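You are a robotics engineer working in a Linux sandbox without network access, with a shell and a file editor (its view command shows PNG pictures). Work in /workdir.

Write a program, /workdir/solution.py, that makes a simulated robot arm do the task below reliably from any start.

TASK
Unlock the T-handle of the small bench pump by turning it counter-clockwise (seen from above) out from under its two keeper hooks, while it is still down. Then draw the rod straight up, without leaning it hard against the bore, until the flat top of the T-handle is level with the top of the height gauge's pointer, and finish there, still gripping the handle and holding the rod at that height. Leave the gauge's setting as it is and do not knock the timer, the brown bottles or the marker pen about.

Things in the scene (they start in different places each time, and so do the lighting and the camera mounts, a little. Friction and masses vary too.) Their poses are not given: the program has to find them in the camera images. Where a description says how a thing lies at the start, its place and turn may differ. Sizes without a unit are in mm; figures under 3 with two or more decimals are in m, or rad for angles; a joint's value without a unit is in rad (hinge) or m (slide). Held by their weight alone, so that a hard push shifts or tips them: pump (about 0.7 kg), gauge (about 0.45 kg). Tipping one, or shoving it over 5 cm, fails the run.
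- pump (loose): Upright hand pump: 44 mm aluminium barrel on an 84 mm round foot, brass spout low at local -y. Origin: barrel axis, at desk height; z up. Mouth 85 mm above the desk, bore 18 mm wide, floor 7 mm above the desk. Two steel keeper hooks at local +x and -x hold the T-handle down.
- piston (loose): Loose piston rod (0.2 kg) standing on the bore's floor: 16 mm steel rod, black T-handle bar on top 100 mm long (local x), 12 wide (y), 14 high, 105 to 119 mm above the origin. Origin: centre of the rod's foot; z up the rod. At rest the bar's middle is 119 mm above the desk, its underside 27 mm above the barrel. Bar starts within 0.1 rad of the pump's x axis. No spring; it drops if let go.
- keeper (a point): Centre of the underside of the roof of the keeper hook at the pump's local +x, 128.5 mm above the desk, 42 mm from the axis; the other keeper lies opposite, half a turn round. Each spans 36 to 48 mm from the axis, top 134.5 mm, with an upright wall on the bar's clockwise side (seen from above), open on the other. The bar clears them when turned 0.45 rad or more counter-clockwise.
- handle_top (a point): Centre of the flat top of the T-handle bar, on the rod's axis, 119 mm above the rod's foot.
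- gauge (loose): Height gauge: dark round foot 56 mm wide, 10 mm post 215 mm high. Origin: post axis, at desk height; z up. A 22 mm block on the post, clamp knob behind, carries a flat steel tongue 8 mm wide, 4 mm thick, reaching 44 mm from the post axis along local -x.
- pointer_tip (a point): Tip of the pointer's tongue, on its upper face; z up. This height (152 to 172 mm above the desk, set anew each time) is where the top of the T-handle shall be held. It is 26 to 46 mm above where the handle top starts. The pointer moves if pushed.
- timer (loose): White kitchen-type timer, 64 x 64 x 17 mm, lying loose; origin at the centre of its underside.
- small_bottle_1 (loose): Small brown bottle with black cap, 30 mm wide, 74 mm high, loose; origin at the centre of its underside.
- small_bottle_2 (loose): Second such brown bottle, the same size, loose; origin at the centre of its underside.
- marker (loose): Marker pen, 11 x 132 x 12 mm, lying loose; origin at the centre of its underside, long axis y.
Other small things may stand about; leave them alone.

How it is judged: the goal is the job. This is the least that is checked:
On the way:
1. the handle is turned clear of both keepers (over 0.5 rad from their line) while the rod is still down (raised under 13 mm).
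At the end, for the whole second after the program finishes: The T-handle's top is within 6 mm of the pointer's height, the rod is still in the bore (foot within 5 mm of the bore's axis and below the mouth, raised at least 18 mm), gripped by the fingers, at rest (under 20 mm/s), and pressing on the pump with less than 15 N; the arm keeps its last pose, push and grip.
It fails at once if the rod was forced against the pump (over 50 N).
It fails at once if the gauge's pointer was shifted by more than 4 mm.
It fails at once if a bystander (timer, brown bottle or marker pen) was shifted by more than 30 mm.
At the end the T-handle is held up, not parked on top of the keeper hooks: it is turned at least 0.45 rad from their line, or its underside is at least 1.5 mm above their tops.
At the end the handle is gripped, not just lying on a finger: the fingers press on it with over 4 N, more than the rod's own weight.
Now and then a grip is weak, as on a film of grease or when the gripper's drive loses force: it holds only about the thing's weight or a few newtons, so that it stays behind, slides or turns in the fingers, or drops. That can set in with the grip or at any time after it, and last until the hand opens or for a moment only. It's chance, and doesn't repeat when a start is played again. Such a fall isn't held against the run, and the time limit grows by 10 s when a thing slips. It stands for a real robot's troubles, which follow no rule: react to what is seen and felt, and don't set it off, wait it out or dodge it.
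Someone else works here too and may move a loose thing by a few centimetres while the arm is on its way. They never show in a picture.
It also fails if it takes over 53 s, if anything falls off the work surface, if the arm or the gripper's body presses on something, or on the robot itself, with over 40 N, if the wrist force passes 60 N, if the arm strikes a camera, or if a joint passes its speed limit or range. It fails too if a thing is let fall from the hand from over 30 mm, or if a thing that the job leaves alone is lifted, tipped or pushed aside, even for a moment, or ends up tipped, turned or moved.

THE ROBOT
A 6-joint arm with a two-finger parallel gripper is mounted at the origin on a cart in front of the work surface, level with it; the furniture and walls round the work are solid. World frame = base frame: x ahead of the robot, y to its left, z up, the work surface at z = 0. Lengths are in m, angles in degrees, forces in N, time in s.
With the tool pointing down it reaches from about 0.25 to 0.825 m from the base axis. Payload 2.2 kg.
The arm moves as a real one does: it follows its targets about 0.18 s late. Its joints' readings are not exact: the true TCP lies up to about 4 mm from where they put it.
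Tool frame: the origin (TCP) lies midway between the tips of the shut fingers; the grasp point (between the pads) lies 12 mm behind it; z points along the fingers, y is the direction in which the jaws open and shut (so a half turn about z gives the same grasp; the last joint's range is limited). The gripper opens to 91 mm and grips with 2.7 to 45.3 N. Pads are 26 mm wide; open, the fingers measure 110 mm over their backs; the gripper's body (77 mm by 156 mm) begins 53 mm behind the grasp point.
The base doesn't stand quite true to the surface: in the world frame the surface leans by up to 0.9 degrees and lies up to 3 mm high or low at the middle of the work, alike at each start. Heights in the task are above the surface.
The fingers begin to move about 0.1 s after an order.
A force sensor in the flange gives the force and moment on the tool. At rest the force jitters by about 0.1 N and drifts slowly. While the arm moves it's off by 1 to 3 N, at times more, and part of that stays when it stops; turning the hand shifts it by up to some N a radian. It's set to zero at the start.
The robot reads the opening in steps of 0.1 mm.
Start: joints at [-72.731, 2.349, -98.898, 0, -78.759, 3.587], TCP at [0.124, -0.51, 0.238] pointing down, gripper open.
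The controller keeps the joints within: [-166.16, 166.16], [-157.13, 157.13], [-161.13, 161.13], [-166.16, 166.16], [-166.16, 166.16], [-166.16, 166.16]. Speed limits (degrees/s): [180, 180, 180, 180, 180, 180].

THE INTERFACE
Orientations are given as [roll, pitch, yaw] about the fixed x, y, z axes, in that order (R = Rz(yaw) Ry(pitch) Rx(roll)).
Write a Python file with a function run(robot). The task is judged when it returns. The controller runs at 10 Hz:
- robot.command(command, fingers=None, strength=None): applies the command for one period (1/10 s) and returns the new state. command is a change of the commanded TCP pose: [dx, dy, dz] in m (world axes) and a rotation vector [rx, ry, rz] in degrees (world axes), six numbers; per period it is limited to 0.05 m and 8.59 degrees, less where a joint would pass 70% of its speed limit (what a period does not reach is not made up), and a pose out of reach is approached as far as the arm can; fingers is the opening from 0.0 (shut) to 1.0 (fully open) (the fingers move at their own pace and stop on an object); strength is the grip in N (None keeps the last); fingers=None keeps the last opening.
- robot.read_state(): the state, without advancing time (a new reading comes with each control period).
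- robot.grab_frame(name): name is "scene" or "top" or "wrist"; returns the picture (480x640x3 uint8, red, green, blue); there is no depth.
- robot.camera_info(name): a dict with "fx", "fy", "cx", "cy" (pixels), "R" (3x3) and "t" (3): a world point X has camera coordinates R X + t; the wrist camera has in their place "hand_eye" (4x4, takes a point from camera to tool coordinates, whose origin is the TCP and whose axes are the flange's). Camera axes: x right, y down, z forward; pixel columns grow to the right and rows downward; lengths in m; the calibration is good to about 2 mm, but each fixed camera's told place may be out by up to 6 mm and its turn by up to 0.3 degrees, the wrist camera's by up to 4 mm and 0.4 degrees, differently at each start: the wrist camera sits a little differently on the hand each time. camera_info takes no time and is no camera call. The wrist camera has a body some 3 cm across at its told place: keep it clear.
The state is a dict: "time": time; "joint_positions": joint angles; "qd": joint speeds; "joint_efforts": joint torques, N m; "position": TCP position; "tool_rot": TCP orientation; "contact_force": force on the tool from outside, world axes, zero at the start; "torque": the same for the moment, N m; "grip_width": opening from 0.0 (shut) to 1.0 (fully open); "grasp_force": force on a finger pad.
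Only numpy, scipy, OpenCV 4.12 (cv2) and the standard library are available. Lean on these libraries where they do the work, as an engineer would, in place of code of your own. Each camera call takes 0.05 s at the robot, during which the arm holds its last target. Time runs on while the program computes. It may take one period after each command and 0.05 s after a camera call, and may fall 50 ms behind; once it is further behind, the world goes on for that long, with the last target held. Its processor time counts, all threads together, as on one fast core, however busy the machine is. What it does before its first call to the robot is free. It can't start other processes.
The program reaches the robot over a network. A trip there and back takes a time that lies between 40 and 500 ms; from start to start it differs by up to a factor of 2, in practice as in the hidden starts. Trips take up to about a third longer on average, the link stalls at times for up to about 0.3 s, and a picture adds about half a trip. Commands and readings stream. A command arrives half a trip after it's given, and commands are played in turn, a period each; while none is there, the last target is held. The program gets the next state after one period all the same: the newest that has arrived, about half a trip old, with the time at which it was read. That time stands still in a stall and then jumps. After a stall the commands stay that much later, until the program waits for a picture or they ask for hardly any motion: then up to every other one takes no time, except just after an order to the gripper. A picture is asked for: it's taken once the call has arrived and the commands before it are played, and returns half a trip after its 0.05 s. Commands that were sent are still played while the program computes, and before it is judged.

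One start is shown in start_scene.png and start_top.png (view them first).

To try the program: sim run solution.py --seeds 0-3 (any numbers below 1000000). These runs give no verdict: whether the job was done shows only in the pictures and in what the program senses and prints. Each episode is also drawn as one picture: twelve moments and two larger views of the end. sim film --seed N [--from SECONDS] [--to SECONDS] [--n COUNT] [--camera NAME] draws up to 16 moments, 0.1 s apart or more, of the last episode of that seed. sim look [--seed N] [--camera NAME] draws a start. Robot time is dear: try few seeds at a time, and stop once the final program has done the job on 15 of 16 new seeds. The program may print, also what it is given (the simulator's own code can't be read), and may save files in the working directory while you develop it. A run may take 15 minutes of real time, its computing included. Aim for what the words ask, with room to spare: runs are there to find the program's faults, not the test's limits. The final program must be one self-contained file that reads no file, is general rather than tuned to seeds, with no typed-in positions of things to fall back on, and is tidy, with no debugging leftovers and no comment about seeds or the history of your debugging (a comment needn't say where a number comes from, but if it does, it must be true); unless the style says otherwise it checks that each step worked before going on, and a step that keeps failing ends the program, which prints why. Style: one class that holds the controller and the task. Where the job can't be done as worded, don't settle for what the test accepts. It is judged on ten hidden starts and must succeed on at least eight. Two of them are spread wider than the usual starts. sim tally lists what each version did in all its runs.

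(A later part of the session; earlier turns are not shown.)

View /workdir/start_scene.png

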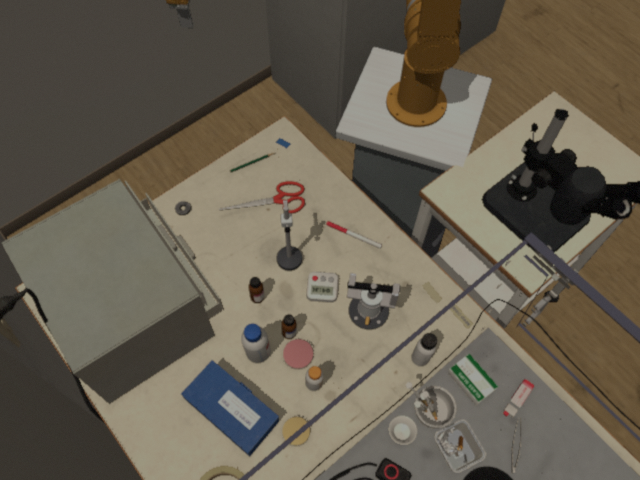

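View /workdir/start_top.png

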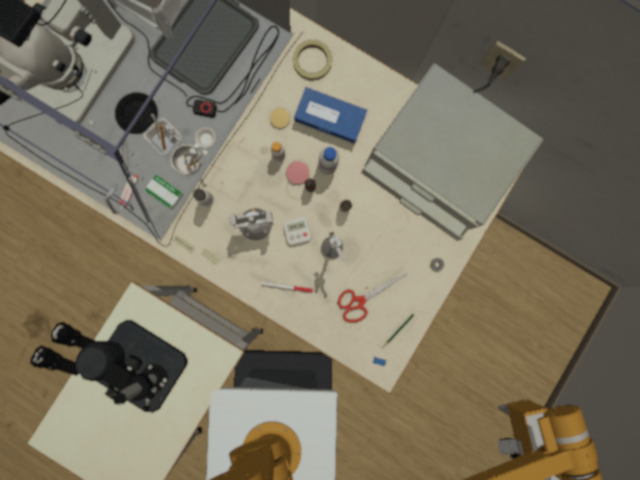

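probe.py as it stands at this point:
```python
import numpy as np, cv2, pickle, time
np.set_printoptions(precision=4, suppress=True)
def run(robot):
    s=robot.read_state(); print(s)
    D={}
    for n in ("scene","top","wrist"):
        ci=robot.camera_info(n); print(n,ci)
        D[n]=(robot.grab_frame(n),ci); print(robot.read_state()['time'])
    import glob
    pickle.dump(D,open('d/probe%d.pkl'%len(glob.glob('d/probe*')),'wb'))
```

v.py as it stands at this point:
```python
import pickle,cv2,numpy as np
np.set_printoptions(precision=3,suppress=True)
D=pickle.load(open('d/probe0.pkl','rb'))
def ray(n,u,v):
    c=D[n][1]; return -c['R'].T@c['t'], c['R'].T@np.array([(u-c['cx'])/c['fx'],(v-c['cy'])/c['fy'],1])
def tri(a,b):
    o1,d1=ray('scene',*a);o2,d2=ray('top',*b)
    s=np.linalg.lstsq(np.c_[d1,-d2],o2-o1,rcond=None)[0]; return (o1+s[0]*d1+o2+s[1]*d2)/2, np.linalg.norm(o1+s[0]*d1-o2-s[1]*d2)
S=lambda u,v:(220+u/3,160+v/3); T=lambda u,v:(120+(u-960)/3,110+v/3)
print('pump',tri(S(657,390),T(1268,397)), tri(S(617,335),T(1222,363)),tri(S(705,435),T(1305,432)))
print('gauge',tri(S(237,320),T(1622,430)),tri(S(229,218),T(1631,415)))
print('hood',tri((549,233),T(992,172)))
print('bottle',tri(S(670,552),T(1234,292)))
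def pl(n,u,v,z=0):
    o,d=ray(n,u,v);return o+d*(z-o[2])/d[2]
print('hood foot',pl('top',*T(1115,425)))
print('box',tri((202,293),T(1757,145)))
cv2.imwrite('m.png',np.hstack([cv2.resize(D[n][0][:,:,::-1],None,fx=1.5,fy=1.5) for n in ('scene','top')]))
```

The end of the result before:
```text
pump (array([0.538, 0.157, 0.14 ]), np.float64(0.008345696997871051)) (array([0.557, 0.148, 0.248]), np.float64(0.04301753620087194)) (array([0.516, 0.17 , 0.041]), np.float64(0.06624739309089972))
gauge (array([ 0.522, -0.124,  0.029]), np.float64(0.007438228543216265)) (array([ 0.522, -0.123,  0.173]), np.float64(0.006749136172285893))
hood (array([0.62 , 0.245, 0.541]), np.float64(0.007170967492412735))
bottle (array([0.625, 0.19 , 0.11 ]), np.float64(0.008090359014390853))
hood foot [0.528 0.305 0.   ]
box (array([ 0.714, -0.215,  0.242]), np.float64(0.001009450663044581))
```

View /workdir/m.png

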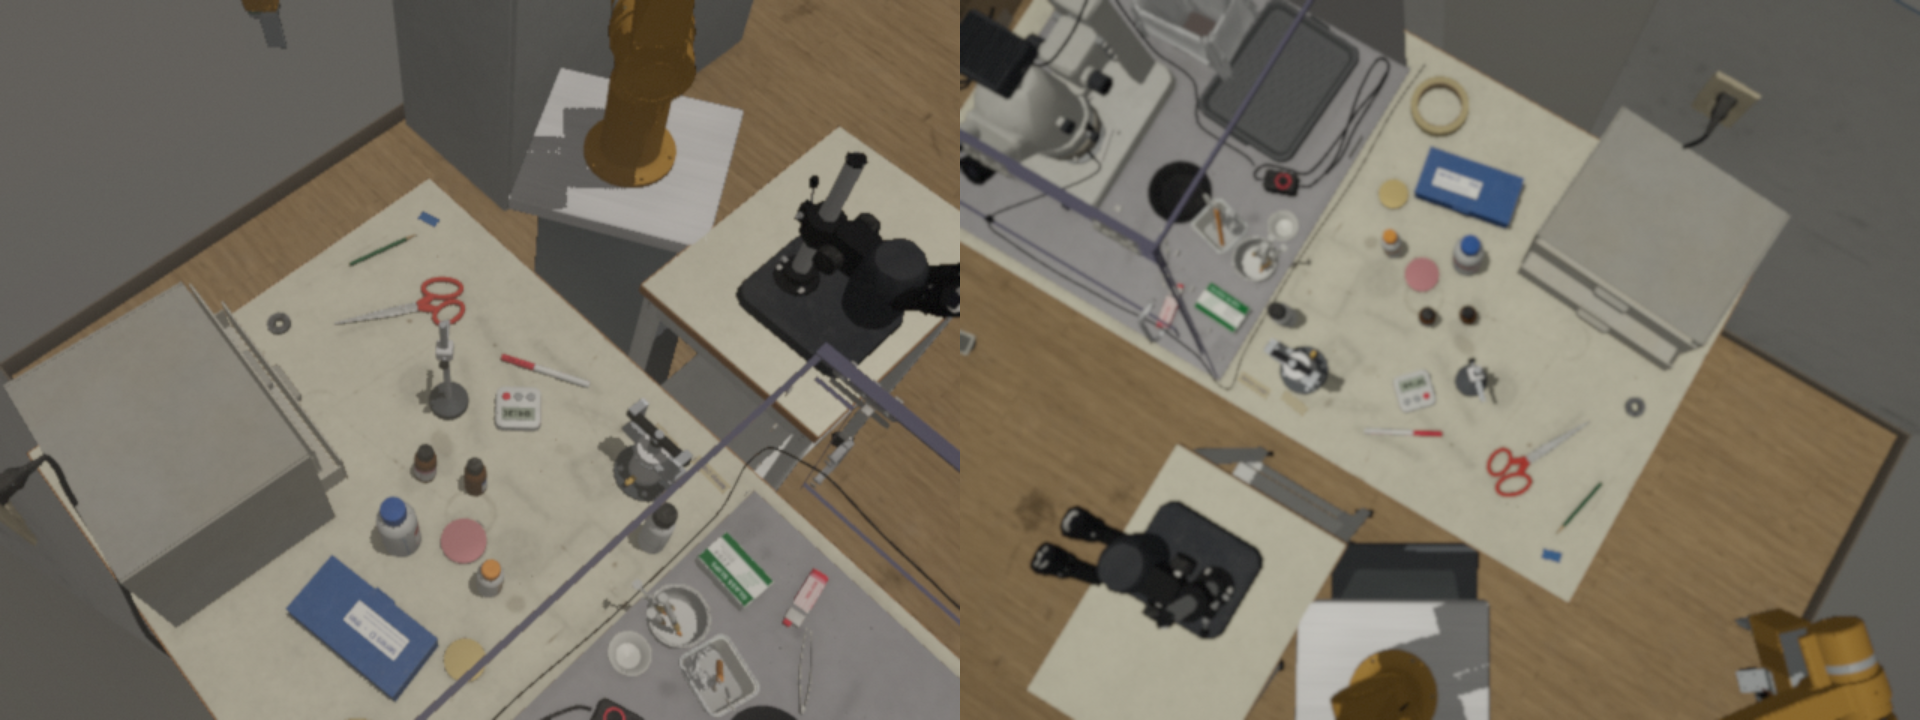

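```bash
cd /workdir; cat > probe2.py <<'E'
import numpy as np, cv2, pickle, time
from scipy.spatial.transform import Rotation as Rot
np.set_printoptions(precision=4, suppress=True)
def down(yaw): return Rot.from_euler('xyz',[180,0,yaw],degrees=True)
def run(robot):
    s=robot.read_state()
    C=dict(p=s['position'].copy(),R=Rot.from_euler('xyz',s['tool_rot'],degrees=True))
    log=[];shots=[]
    def move(p,yaw,f=None):
        dp=np.array(p)-C['p']; dr=(down(yaw)*C['R'].inv()).as_rotvec(degrees=True)
        n=int(max(4,np.linalg.norm(dp)/0.025,np.linalg.norm(dr)/5))
        w=np.diff((1-np.cos(np.linspace(0,np.pi,n+1)))/2)
        for k in w: log.append(robot.command(np.r_[dp*k,dr*k],fingers=f))
        C['p']=np.array(p);C['R']=down(yaw)
        for k in range(4): log.append(robot.command(np.zeros(6)))
    def shot():
        im=robot.grab_frame('wrist'); s=robot.read_state(); s2=robot.command(np.zeros(6)); shots.append((im,s,s2,C['p'].copy(),C['R'].as_matrix())); print(s['time'],s['position']-C['p'],s2['position']-C['p'],s['tool_rot'],s['contact_force'])
    move([0.40,-0.24,0.30],-30);shot()
    move([0.42,-0.22,0.27],0);shot()
    move([0.42,-0.02,0.27],0);shot()
    move([0.47,-0.12,0.27],0);shot()
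    move([0.535,0.157,0.27],-129,0.5);shot()
    move([0.535,0.157,0.20],-129);shot()
    move([0.535,0.157,0.155],-129);shot()
    pickle.dump((shots,log,robot.camera_info('wrist')),open('d/p2.pkl','wb'))
E
sim run probe2.py --seeds 0; python3 -c "
import pickle,cv2,numpy as np
s,l,c=pickle.load(open('d/p2.pkl','rb'))
I=[x[0][:,:,::-1] for x in s]
cv2.imwrite('m.png',np.vstack([np.hstack(I[1:4]),np.hstack(I[4:7])]))"
```

View /workdir/m.png

```text
seed 0: ran (12.8 s)
  peaks (forces smoothed over 0.04 s; joint_speed as a share of its limit): {'wrist_N': 1.46, 'joint_speed': 0.55}
  printed:
    2.0583 [-0.0005 -0.0006  0.0005] [-0.0002 -0.0005  0.0006] [-179.9885   -0.0743  -30.0423] [-6.7763 -1.0239 -0.6345]
    3.2667 [ 0.0004 -0.0008  0.0023] [ 0.0002 -0.0007  0.0017] [179.9514  -0.1337  -0.7611] [-9.4465 -4.7702  0.4749]
    4.775 [ 0.0004 -0.0009  0.0005] [ 0.0003 -0.0008  0.0007] [-179.9874   -0.1194   -0.7212] [-9.874  -5.2543 -0.2547]
    5.8833 [-0.001   0.0008  0.0007] [-0.0006  0.0004  0.0008] [-179.9923    0.0017   -0.5976] [-9.5815 -4.6468 -0.1097]
    9.0917 [ 0.0003 -0.0004  0.0008] [ 0.0002 -0.0002  0.0008] [ 179.9863   -0.0089 -129.6944] [ 5.4504 -5.1111 -0.0557]
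    10.1917 [ 0.0006 -0.0002  0.002 ] [ 0.0004 -0.0003  0.0016] [-179.9565   -0.0295 -129.6705] [ 6.4249 -4.1063  0.3227]
    11.3 [ 0.0002 -0.0003  0.0011] [ 0.0002 -0.0004  0.0011] [-179.9812   -0.0694 -129.6656] [ 5.5544 -4.8449 -0.2423]
seed 0 drawn, picture: /workdir/pics/film_2_0.png
1 run
```

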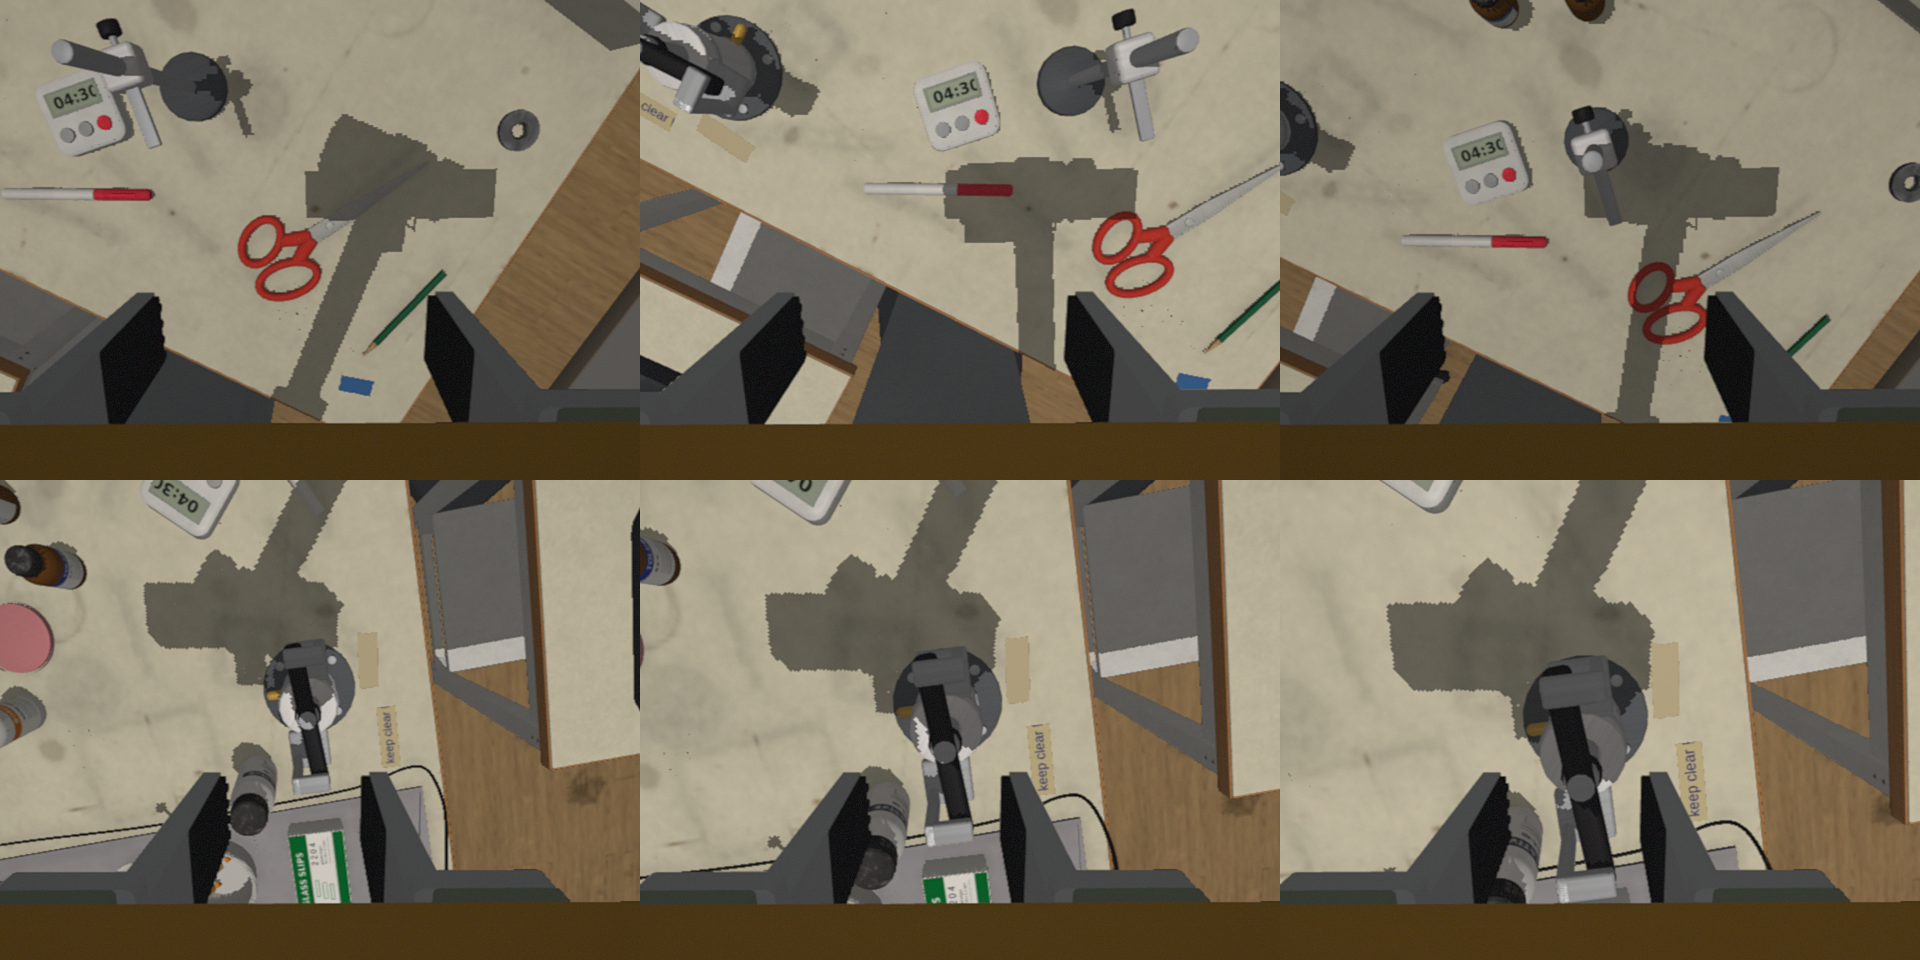

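```bash
cd /workdir; python3 -c "
import pickle,cv2,numpy as np
s,l,c=pickle.load(open('d/p2.pkl','rb'))
I=[x[0][:,:,::-1] for x in s]
def z(i,x,y,w=210,h=210,g=1): return cv2.resize(((I[i][y:y+h,x:x+w]/255.)**g*255).astype('uint8'),(630,630),interpolation=cv2.INTER_CUBIC)
cv2.imwrite('m.png',np.vstack([np.hstack([z(1,30,0),z(2,370,0),z(2,0,0,160,160,.6)]),np.hstack([z(4,220,140,180,180,.6),z(5,200,160,220,220,.6),z(6,180,165,260,260,.6)])]))"
```

View /workdir/m.png

View /workdir/pics/film_2_0.png

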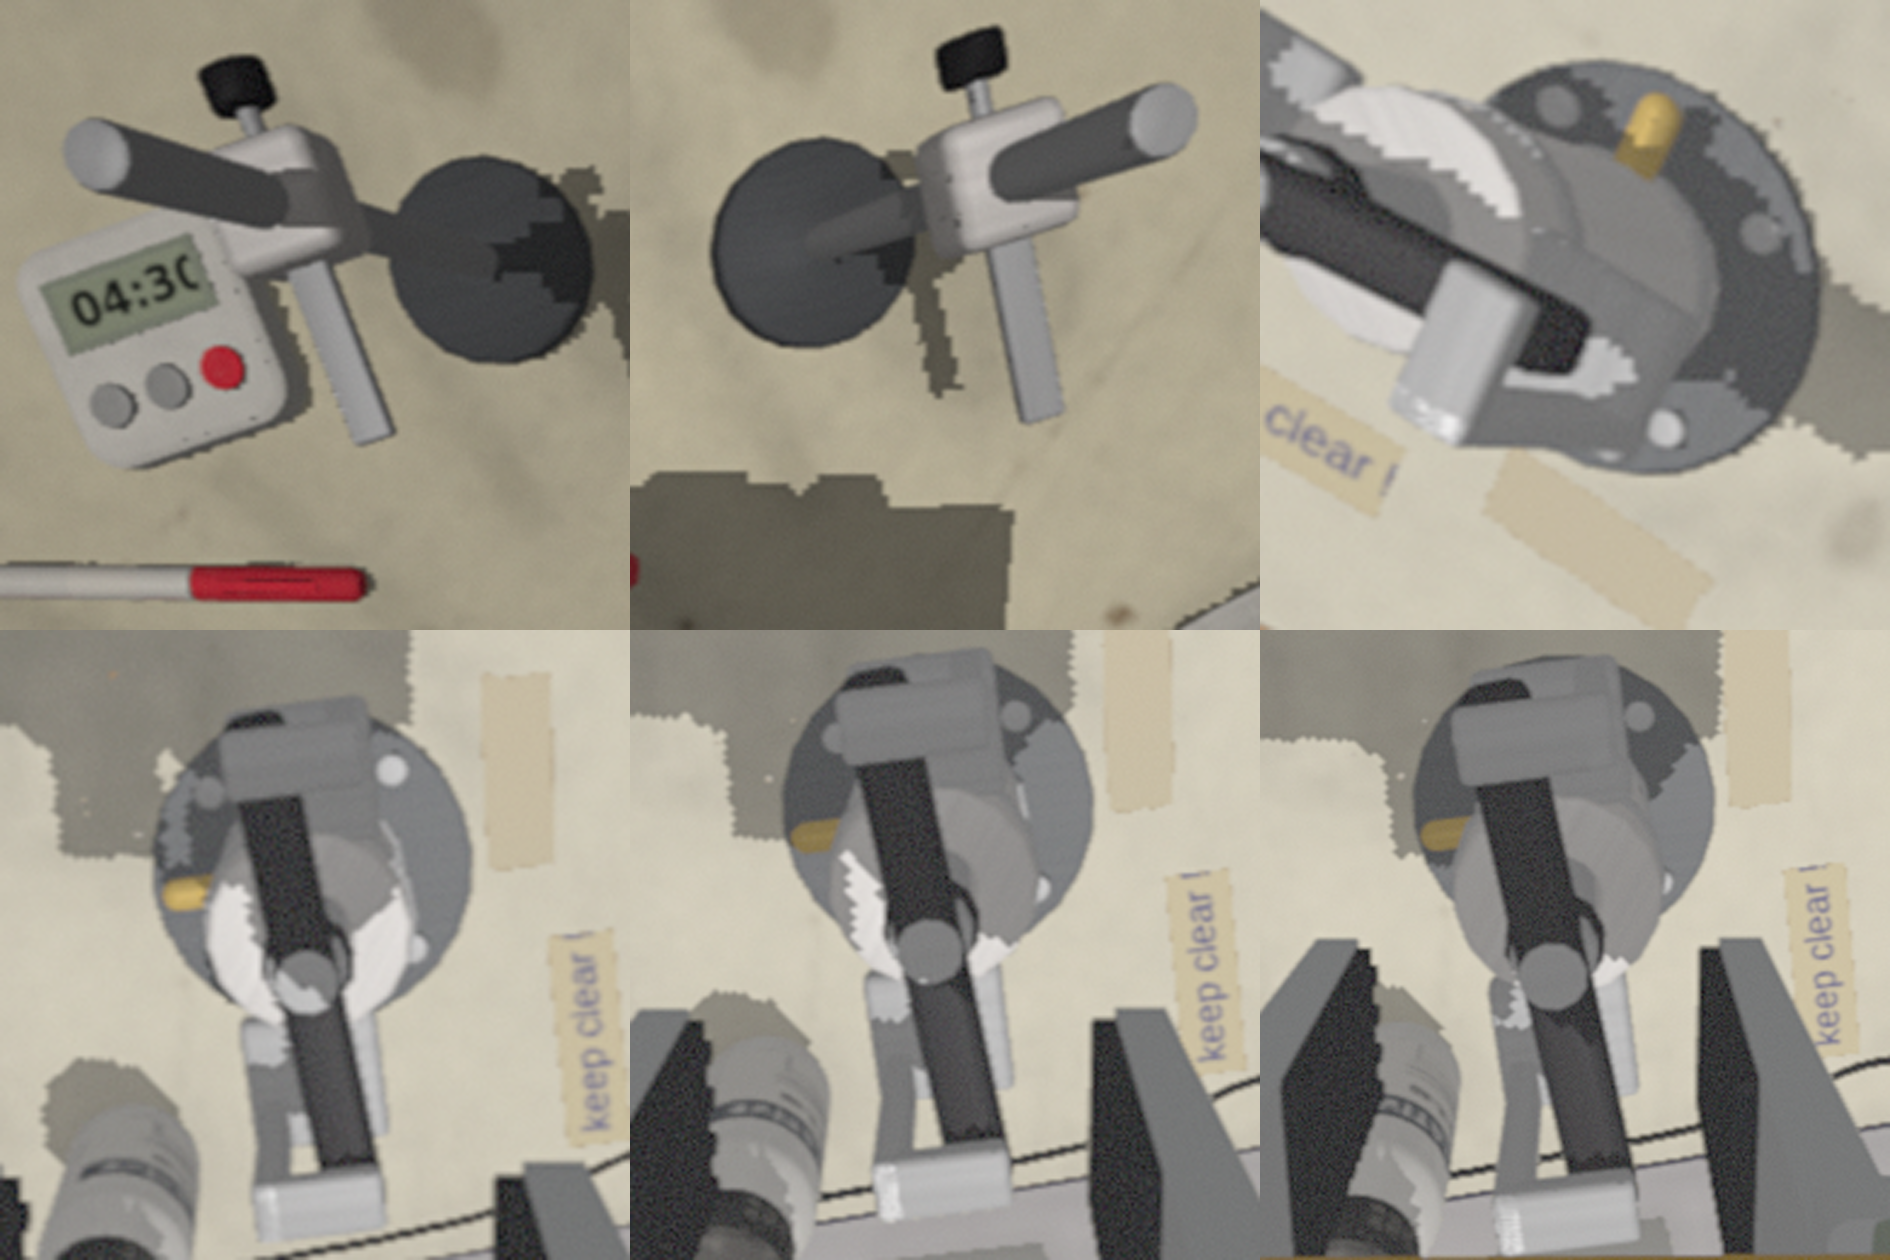

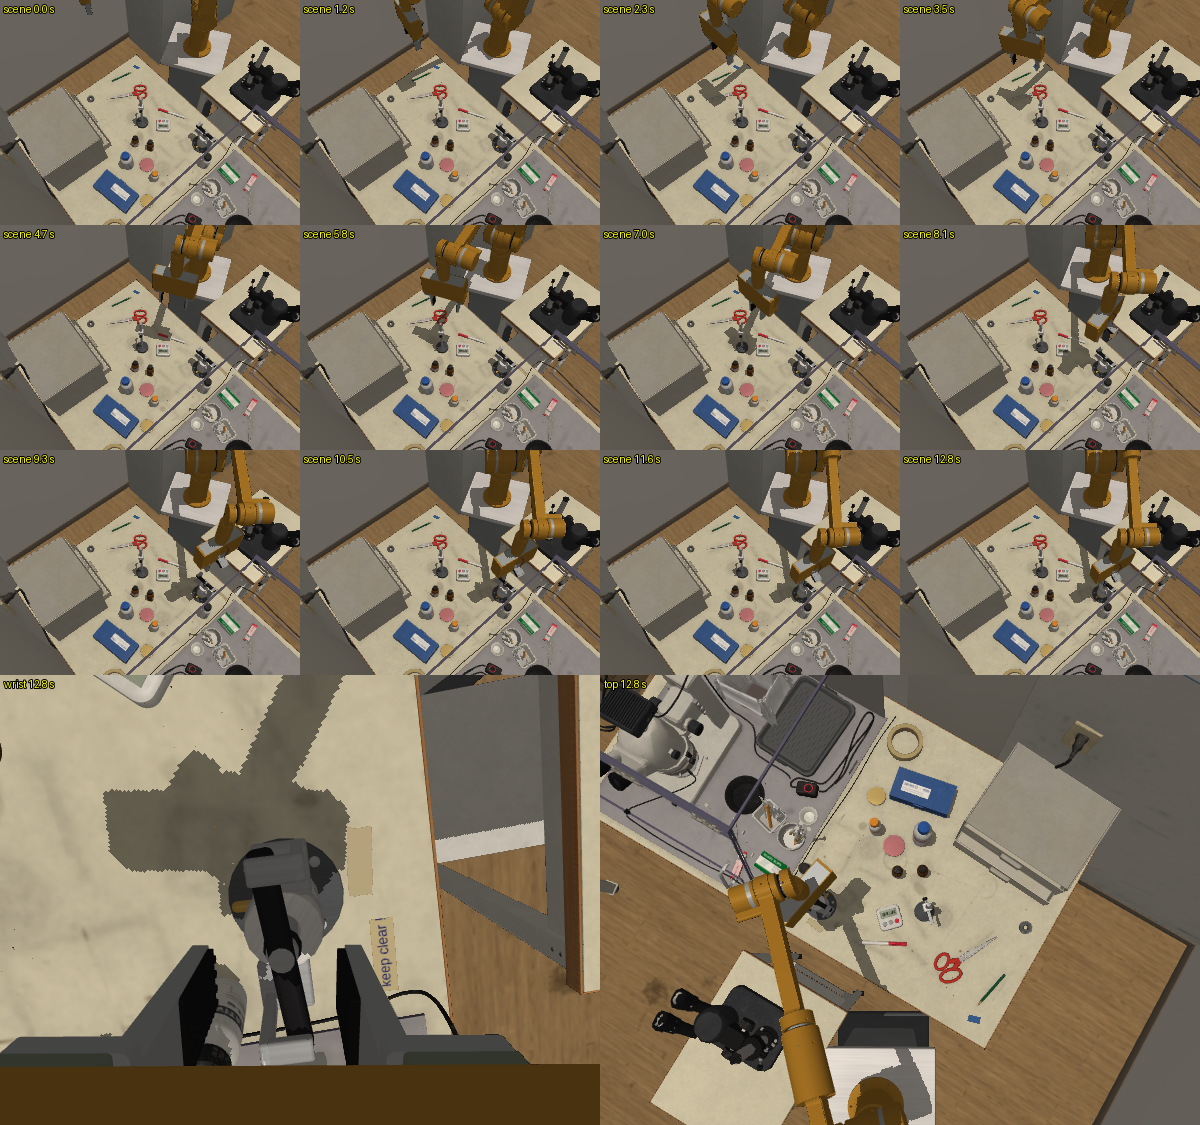

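```bash
cd /workdir; cat > probe.py <<'E'
import numpy as np, pickle, os
def run(robot):
    D={n:(robot.grab_frame(n),robot.camera_info(n)) for n in ("scene","top","wrist")}
    D['s']=robot.read_state()
    f='d/probe_%d.pkl'%int(abs(D['top'][1]['t'][0])*1e7)
    pickle.dump(D,open(f,'wb')); print(f,D['s']['time'],D['wrist'][1]['hand_eye'][:3,3],D['wrist'][1]['fx'])
E
sim run probe.py --seeds 1-13 | grep -v -e peaks -e printed
```

```bash
cd /workdir; cat > v.py <<'E'
import pickle,cv2,numpy as np
from scipy.spatial.transform import Rotation as Rot
s,l,c=pickle.load(open('d/p2.pkl','rb'))
K=np.array([[c['fx'],0,c['cx']],[0,c['fy'],c['cy']],[0,0,1]])
def P(i):
    st=s[i][2];T=np.eye(4);T[:3,:3]=Rot.from_euler('xyz',st['tool_rot'],degrees=True).as_matrix();T[:3,3]=st['position']
    return K@np.linalg.inv(T@c['hand_eye'])[:3]
def tri(obs):
    A=[]
    for i,u,v in obs:
        p=P(i);A+=[u*p[2]-p[0],v*p[2]-p[1]]
    X=np.linalg.svd(np.array(A))[2][-1];return X[:3]/X[3]*1000
np.set_printoptions(precision=1,suppress=True)
a=lambda u,v:(1,30+(u+.5)/3-.5,(v+.5)/3-.5); b=lambda u,v:(2,370+(u-630+.5)/3-.5,(v+.5)/3-.5)
print('top',tri([a(97,155),b(1163,120)]));print('foot',tri([a(490,260),b(812,243)]))
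print('tip',tri([a(358,445),b(1026,423)]),tri([a(391,433),b(1064,412)]))
print('knob',tri([a(237,86),b(972,58)]))
print('block',tri([a(296,123),b(1058,96)]), tri([a(243,275),b(968,252)]),tri([a(340,236),b(1080,212)]))
q=lambda u,v:(4,220+u/3.5,140+(v-630)/3.5); r=lambda u,v:(6,180+(u-1260)*260/630,165+(v-630)*260/630)
print('hub',tri([q(304,982),r(1554,976)]))
def rect(i,c0,z,yaw,half=.06,res=.0002):
    n=int(2*half/res);cs,sn=np.cos(yaw),np.sin(yaw)
    A=np.array([[cs,-sn],[sn,cs]])@np.array([[res,0,-half],[0,-res,half]]);A[:,2]+=c0
    H=P(i)@np.vstack([A,[0,0,z],[0,0,1]])
    im=cv2.warpPerspective(s[i][0][:,:,::-1],H,(n,n),flags=cv2.WARP_INVERSE_MAP|cv2.INTER_CUBIC)
    im=((im/255.)**.6*255).astype('uint8')
    im[::50,::3]=(0,0,255);im[::3,::50]=(0,0,255);return im
h=tri([q(304,982),r(1554,976)])/1000
cv2.imwrite('m.png',np.vstack([np.hstack([rect(i,h[:2],h[2]+dz,np.radians(58)) for i in (4,5,6)]) for dz in (.0085,-.041)]))
E
python3 v.py
```

View /workdir/m.png

```text
seed 1: ran (2.02 s)
    d/probe_681018.pkl 0.6583 [ 0.06662622  0.0098683  -0.15018365] 461.5347209925787
seed 2: ran (1.97 s)
    d/probe_562514.pkl 0.6083 [ 0.0666234   0.00986472 -0.15018495] 461.5347209925787
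seed 3: ran (1.81 s)
    d/probe_663087.pkl 0.4667 [ 0.0666261   0.00987046 -0.15018335] 461.5347209925787
seed 4: ran (1.77 s)
    d/probe_645315.pkl 0.4417 [ 0.06662682  0.00986756 -0.1501836 ] 461.5347209925787
seed 5: ran (2.03 s)
    d/probe_653358.pkl 0.6667 [ 0.06662329  0.00986757 -0.15018453] 461.5347209925787
seed 6: ran (1.93 s)
    d/probe_950300.pkl 0.5833 [ 0.06662661  0.00986903 -0.15018343] 461.5347209925787
seed 7: ran (1.77 s)
    d/probe_903359.pkl 0.4333 [ 0.0666291   0.00986458 -0.15018347] 461.5347209925787
seed 8: ran (1.94 s)
    d/probe_690457.pkl 0.5917 [ 0.06662473  0.00986444 -0.15018464] 461.5347209925787
seed 9: ran (2.02 s)
    d/probe_610646.pkl 0.6667 [ 0.06661962  0.00986583 -0.15018579] 461.5347209925787
seed 10: ran (1.99 s)
    d/probe_787902.pkl 0.6333 [ 0.06662439  0.00987032 -0.15018382] 461.5347209925787
seed 11: ran (1.83 s)
    d/probe_761240.pkl 0.4917 [ 0.06662522  0.0098612  -0.15018503] 461.5347209925787
seed 12: ran (1.84 s)
    d/probe_916793.pkl 0.5 [ 0.06662471  0.00987127 -0.15018359] 461.5347209925787
seed 13: ran (1.94 s)
    d/probe_536561.pkl 0.5917 [ 0.06661988  0.00986392 -0.15018601] 461.5347209925787
13 run
```

```text
top [ 518.1 -125.2  217.3]
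foot [ 520.2 -124.8   11.4]
tip [ 475.6 -134.2  154.1] [ 477.7 -140.8  154.8]
knob [ 538.8 -119.2  154.3]
block [ 531.1 -132.   162. ] [ 506.  -118.9  160.3] [ 512.3 -137.6  161.9]
hub [539.1 164.1 125.1]
```

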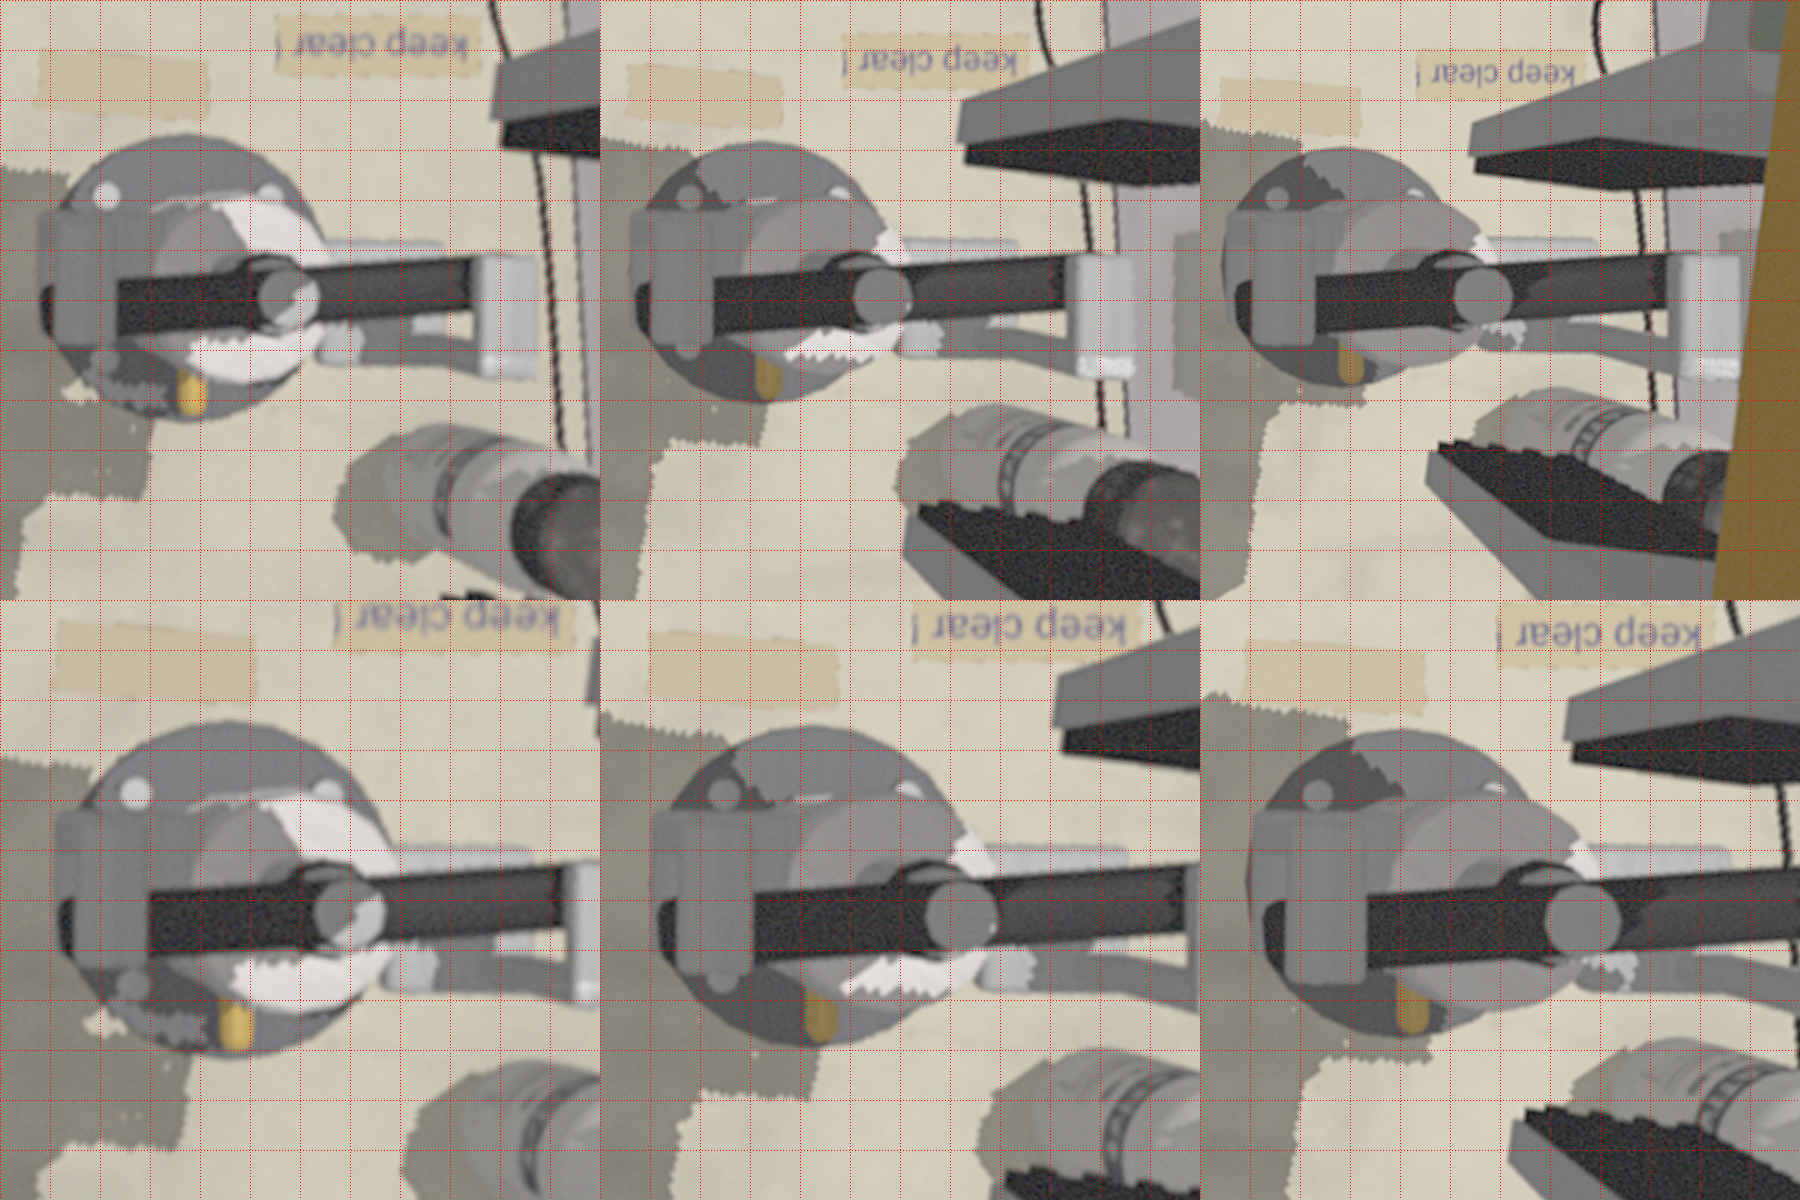

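```bash
cd /workdir; cat > v.py <<'E'
import pickle,cv2,numpy as np,glob
fs=sorted(glob.glob('d/probe*.pkl'))
Ds=[pickle.load(open(f,'rb')) for f in fs]
rows=[]
for D in Ds[:6]:
    im=D['wrist'][0][:,:,::-1]
    im=((im/255.)**.6*255).astype('uint8')
    rows.append(np.vstack([cv2.resize(im[270:440,x:x+106],None,fx=3,fy=3,interpolation=cv2.INTER_CUBIC) for x in (85,400)]))
cv2.imwrite('m.png',np.hstack(rows))
def rect(D,n,z=.008,res=.002):
    im,c=D[n];K=np.array([[c['fx'],0,c['cx']],[0,c['fy'],c['cy']],[0,0,1]])
    H=K@np.c_[c['R'],c['t']]@np.array([[0,-res,.8],[-res,0,.38],[0,0,z],[0,0,1]])
    return cv2.warpPerspective(im[:,:,::-1],H,(380,280),flags=cv2.WARP_INVERSE_MAP|cv2.INTER_LINEAR)
T=[np.vstack([rect(D,'top'),rect(D,'scene')]) for D in Ds]+[np.zeros((560,380,3),'uint8')]
cv2.imwrite('m2.png',np.vstack([np.hstack(T[i:i+5]) for i in (0,5,10)]))
E
python3 v.py
```

View /workdir/m.png

View /workdir/m2.png

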